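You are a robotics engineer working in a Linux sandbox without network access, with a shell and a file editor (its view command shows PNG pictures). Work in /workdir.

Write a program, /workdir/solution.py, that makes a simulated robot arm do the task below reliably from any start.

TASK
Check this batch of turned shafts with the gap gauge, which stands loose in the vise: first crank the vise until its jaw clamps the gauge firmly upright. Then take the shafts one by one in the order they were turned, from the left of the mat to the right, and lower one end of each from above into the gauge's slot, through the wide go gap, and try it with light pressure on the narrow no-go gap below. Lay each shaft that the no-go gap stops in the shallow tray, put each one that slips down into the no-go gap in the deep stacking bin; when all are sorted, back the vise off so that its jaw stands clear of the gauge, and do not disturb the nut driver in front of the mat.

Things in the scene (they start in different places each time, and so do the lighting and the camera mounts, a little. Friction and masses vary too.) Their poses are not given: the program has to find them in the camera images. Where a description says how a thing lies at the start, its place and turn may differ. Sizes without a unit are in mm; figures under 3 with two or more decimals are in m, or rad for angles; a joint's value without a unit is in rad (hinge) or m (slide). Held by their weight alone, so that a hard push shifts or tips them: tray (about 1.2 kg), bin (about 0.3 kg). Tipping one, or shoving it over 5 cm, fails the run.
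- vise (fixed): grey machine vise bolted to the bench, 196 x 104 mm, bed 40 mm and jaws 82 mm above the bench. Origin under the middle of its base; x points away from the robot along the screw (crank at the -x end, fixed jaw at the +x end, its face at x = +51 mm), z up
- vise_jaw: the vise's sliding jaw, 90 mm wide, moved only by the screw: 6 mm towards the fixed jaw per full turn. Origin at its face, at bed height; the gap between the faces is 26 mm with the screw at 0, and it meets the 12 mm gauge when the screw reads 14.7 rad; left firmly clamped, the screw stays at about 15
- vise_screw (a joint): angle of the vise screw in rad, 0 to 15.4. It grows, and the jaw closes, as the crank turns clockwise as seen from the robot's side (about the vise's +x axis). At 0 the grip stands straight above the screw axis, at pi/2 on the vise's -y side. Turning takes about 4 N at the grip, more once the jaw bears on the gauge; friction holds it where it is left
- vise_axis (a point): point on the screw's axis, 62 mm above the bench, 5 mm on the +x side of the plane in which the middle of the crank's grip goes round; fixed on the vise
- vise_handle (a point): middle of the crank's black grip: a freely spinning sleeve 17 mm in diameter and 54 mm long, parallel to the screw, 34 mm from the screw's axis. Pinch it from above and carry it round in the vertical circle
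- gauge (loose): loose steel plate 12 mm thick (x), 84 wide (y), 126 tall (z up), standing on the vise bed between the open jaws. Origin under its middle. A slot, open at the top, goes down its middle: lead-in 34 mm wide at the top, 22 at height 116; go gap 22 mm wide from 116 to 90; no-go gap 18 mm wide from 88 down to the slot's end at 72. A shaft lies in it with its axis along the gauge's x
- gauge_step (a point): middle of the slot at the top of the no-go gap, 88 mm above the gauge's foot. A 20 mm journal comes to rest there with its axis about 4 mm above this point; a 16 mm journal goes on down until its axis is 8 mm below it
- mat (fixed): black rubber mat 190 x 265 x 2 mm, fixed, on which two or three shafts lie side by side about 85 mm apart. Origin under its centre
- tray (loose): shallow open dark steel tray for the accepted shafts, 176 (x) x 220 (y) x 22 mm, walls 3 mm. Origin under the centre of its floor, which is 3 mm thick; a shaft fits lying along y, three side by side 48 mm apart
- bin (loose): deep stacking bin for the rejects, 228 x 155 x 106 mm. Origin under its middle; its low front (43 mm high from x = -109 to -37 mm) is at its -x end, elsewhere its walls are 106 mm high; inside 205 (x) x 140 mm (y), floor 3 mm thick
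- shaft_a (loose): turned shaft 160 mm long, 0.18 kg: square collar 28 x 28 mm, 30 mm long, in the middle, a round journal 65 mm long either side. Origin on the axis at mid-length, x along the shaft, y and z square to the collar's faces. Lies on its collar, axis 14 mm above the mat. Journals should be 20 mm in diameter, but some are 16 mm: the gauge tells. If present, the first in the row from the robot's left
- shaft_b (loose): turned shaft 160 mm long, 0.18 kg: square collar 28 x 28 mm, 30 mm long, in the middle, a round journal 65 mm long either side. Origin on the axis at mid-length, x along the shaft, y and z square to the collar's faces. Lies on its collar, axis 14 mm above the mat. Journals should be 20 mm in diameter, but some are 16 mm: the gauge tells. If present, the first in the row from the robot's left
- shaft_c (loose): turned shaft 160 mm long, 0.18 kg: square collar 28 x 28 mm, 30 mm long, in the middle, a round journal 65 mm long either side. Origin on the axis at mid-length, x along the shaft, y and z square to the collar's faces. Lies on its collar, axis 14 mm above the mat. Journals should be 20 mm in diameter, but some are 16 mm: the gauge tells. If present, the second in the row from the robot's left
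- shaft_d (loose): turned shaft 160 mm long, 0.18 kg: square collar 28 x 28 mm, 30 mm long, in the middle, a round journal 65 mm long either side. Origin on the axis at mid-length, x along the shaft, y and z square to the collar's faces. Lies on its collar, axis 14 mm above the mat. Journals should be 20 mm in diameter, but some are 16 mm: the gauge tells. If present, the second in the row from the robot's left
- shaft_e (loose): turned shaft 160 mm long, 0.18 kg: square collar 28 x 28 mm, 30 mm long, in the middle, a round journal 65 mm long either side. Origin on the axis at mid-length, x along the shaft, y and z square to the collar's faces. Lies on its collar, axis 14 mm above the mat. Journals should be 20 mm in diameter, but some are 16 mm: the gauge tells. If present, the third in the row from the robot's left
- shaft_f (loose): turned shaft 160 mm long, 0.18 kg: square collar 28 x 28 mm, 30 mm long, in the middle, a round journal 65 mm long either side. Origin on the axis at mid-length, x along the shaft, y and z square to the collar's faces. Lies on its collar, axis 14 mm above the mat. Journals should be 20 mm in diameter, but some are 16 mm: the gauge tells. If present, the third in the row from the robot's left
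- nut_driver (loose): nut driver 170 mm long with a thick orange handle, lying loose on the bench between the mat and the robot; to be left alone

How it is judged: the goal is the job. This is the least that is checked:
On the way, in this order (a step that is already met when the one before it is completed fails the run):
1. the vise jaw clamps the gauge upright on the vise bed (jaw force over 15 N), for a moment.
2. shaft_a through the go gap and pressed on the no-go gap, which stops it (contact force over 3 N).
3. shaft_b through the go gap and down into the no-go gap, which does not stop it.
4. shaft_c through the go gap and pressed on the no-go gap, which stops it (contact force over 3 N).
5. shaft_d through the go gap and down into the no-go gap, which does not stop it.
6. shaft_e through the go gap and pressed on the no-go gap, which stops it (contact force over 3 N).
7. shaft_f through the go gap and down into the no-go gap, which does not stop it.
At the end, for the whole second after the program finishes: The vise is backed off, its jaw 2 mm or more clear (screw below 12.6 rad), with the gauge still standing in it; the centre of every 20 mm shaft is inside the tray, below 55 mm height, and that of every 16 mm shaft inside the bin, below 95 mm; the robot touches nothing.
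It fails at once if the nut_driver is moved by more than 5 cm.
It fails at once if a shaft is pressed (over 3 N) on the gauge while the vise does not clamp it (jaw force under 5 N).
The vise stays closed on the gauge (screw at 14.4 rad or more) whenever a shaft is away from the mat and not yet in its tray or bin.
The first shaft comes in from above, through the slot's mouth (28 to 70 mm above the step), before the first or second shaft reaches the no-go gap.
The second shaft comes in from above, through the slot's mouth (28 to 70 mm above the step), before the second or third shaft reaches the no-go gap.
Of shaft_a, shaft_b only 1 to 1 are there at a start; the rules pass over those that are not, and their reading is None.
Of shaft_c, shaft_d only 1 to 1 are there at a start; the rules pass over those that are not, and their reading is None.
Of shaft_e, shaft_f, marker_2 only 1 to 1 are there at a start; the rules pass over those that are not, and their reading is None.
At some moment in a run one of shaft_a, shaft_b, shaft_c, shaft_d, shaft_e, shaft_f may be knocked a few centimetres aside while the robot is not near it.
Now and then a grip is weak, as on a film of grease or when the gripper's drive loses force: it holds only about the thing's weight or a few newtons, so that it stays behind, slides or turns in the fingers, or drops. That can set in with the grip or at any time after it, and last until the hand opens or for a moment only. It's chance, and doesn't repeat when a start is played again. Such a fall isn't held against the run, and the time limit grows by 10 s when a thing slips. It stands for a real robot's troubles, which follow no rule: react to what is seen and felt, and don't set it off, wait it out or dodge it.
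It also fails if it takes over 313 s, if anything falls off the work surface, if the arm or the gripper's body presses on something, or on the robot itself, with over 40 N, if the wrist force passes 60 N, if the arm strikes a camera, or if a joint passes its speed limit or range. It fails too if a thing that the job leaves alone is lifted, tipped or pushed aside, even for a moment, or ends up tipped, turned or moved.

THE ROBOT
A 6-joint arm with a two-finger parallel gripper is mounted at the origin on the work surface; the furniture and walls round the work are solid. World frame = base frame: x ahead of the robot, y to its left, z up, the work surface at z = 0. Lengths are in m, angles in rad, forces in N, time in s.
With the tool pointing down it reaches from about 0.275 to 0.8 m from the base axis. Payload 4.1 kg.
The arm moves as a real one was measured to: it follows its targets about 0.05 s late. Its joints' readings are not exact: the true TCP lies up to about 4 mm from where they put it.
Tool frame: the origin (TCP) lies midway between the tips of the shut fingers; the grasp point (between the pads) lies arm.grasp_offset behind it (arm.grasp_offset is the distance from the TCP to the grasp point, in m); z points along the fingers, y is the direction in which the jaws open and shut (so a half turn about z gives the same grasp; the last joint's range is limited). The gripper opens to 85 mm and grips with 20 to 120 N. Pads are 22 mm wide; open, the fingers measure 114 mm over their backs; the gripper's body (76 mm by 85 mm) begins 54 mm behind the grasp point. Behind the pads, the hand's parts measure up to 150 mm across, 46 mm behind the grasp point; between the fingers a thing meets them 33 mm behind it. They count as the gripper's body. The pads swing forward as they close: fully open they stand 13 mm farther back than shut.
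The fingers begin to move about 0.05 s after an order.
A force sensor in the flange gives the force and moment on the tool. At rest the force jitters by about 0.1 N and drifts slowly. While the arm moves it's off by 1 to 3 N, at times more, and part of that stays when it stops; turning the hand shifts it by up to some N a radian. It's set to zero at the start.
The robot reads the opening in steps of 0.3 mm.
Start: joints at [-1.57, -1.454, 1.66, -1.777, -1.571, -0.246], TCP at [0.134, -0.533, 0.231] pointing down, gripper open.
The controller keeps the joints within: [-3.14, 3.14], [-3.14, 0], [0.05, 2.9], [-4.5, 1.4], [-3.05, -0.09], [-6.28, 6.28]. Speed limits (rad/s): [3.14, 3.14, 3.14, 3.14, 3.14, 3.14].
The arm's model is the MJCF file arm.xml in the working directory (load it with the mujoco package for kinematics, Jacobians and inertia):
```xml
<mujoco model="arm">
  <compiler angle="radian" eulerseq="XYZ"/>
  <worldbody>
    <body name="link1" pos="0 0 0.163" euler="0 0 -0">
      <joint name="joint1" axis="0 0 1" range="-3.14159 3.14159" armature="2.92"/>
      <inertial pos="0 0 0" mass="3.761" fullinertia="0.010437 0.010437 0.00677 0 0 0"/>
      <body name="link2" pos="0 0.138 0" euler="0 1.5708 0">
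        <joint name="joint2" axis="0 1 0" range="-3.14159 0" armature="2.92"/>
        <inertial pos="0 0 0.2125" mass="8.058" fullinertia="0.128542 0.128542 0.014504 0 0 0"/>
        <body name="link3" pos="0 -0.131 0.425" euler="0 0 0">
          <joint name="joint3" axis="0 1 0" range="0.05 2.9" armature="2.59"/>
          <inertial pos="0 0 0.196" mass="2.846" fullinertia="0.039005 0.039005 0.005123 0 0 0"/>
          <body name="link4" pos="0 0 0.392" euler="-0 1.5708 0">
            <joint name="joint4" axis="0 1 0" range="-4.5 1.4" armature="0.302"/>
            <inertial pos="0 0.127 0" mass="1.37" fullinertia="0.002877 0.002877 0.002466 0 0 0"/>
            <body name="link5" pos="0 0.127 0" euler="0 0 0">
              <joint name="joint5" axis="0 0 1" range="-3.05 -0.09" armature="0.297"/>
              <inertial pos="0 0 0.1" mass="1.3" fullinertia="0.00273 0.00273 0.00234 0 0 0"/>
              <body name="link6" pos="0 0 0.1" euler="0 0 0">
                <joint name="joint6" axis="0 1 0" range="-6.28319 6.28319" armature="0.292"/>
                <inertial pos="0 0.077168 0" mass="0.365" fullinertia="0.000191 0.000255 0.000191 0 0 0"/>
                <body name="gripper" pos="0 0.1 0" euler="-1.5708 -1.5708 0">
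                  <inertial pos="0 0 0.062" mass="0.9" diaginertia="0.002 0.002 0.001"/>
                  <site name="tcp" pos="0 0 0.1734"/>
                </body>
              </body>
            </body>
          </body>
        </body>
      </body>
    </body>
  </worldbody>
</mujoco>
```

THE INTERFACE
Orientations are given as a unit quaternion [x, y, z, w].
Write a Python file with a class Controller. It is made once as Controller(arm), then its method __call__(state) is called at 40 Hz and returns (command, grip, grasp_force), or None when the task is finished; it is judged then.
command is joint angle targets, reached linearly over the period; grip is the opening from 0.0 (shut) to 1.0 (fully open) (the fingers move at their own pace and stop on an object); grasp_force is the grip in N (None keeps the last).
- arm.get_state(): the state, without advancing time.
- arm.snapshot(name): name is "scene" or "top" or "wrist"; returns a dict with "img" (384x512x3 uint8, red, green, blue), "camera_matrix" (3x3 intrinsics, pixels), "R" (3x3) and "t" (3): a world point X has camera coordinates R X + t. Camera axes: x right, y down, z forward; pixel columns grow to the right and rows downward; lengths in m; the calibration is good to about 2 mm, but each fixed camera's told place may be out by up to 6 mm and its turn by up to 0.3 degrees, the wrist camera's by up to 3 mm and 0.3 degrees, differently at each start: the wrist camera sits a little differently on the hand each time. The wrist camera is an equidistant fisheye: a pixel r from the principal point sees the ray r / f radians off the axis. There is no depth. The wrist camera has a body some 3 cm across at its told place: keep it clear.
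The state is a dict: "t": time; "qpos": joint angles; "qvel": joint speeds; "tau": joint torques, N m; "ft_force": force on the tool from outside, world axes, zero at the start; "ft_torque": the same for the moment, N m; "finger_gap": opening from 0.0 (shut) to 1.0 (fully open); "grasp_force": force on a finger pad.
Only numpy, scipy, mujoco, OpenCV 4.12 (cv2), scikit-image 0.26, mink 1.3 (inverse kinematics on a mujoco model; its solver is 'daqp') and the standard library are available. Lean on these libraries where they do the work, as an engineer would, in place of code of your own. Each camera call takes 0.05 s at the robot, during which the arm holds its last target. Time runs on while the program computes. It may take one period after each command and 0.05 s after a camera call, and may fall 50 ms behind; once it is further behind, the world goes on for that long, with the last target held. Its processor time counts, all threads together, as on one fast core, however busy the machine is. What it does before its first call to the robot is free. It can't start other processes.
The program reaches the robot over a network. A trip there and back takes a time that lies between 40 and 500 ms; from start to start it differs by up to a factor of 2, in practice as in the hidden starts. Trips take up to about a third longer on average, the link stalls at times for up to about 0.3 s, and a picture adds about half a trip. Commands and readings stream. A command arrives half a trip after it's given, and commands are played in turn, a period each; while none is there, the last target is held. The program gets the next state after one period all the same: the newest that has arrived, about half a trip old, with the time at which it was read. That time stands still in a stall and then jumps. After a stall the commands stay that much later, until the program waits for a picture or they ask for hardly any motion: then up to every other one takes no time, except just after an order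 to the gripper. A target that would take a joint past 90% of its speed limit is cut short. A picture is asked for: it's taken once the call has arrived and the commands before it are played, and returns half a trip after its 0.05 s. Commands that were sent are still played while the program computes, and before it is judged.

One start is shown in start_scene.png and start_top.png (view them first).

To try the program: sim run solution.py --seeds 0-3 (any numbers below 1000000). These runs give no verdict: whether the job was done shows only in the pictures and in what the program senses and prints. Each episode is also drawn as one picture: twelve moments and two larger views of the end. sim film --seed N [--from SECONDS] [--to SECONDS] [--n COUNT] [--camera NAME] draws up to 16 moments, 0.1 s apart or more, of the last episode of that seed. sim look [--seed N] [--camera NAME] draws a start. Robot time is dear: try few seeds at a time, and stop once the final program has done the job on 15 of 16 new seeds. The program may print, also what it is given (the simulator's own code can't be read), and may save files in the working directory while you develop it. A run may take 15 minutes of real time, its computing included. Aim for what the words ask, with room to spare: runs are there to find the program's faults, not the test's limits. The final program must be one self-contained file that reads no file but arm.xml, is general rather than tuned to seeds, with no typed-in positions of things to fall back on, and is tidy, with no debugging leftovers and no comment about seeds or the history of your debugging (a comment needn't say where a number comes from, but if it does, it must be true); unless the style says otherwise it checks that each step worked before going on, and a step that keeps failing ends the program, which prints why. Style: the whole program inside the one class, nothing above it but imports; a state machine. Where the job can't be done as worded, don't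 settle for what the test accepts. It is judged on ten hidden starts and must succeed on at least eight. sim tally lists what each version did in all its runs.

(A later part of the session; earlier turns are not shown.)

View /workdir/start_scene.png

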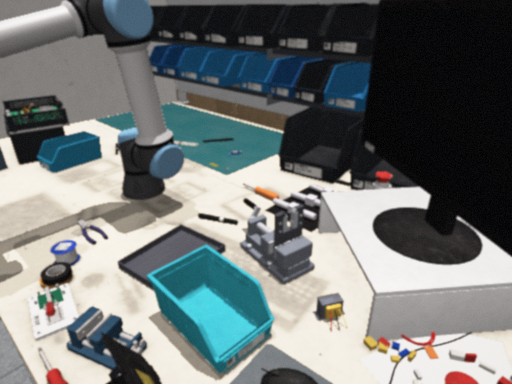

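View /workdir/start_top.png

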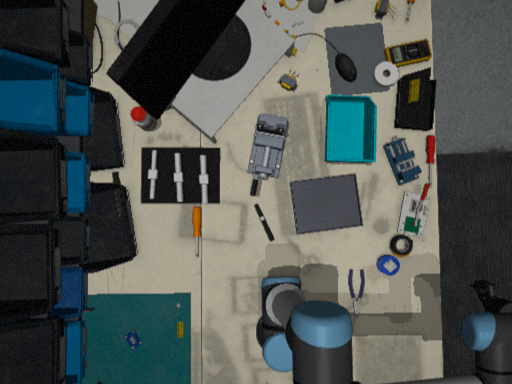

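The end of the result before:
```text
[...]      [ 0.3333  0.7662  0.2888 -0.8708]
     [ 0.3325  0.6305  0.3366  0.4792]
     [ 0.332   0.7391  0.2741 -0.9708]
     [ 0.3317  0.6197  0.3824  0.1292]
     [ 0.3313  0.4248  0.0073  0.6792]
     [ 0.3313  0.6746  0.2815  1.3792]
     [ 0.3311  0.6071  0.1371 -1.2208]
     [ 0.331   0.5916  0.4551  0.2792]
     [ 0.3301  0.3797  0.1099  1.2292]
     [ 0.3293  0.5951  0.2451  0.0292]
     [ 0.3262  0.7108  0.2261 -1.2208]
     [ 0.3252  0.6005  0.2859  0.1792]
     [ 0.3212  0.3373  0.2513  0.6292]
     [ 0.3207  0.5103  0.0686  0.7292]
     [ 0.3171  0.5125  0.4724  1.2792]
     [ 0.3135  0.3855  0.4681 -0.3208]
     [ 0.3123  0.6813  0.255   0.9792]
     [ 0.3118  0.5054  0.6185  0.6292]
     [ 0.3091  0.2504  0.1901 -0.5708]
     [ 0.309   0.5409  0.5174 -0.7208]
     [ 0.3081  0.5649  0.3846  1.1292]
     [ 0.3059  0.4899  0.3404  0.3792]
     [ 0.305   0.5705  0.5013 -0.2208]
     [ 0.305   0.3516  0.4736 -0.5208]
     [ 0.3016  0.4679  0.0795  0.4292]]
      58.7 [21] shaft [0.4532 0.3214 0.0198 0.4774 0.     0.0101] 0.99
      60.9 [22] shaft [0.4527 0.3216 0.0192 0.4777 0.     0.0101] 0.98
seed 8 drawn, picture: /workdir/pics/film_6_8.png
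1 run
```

View /workdir/pics/film_6_8.png

```bash
cd /workdir; ls dev/runs; sim film --seed 8 --from 37 --to 62.7 --n 12 --camera wrist
```

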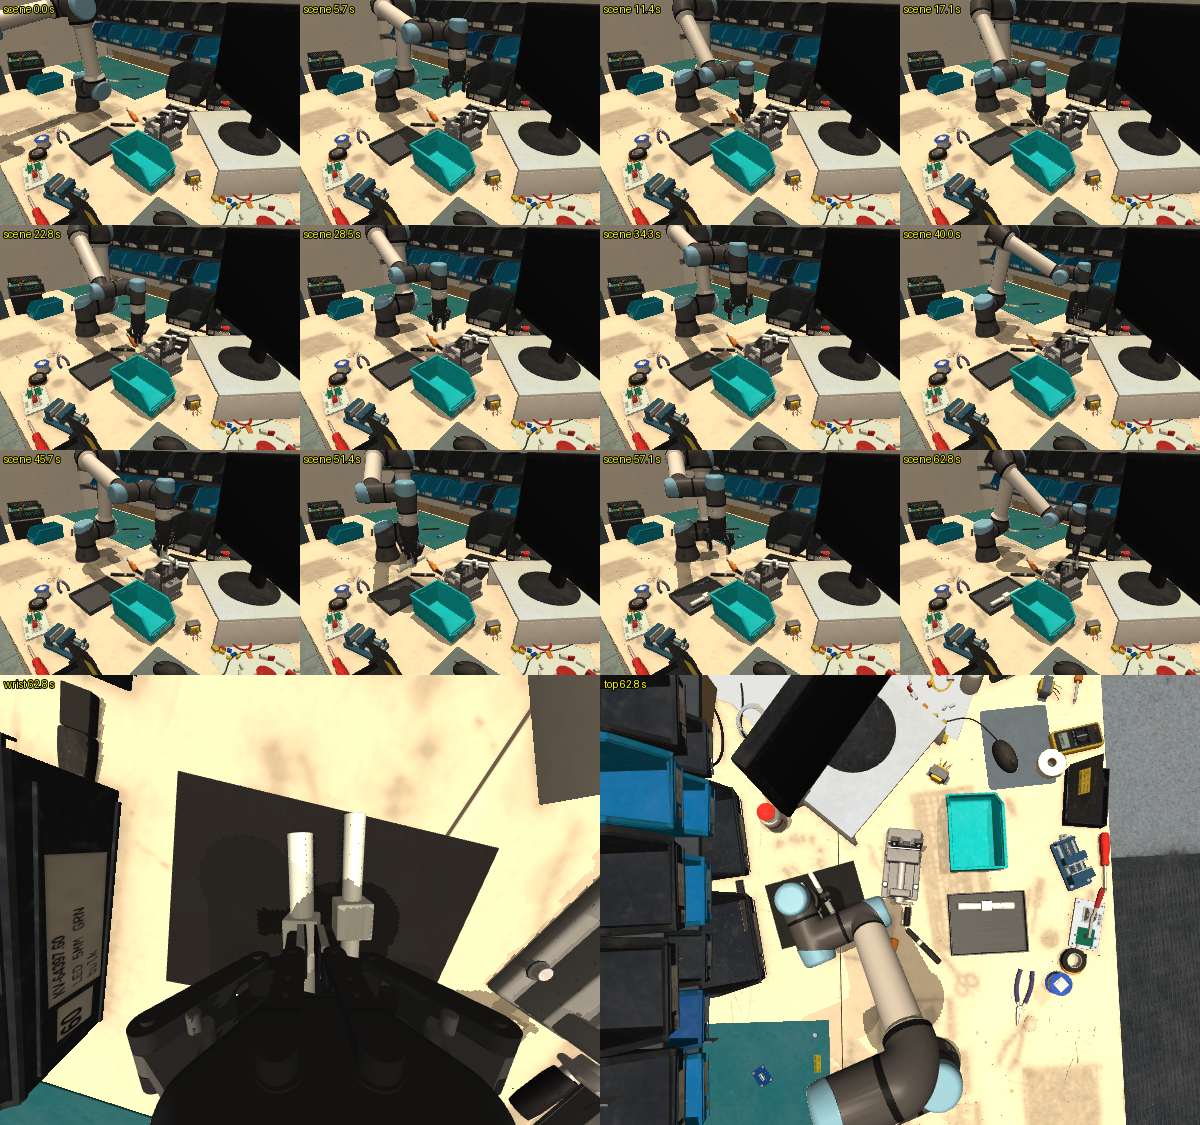

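```text
e2_0.pkl
e2_1.pkl
picture: /workdir/pics/part_0_8.png
```

View /workdir/pics/part_0_8.png

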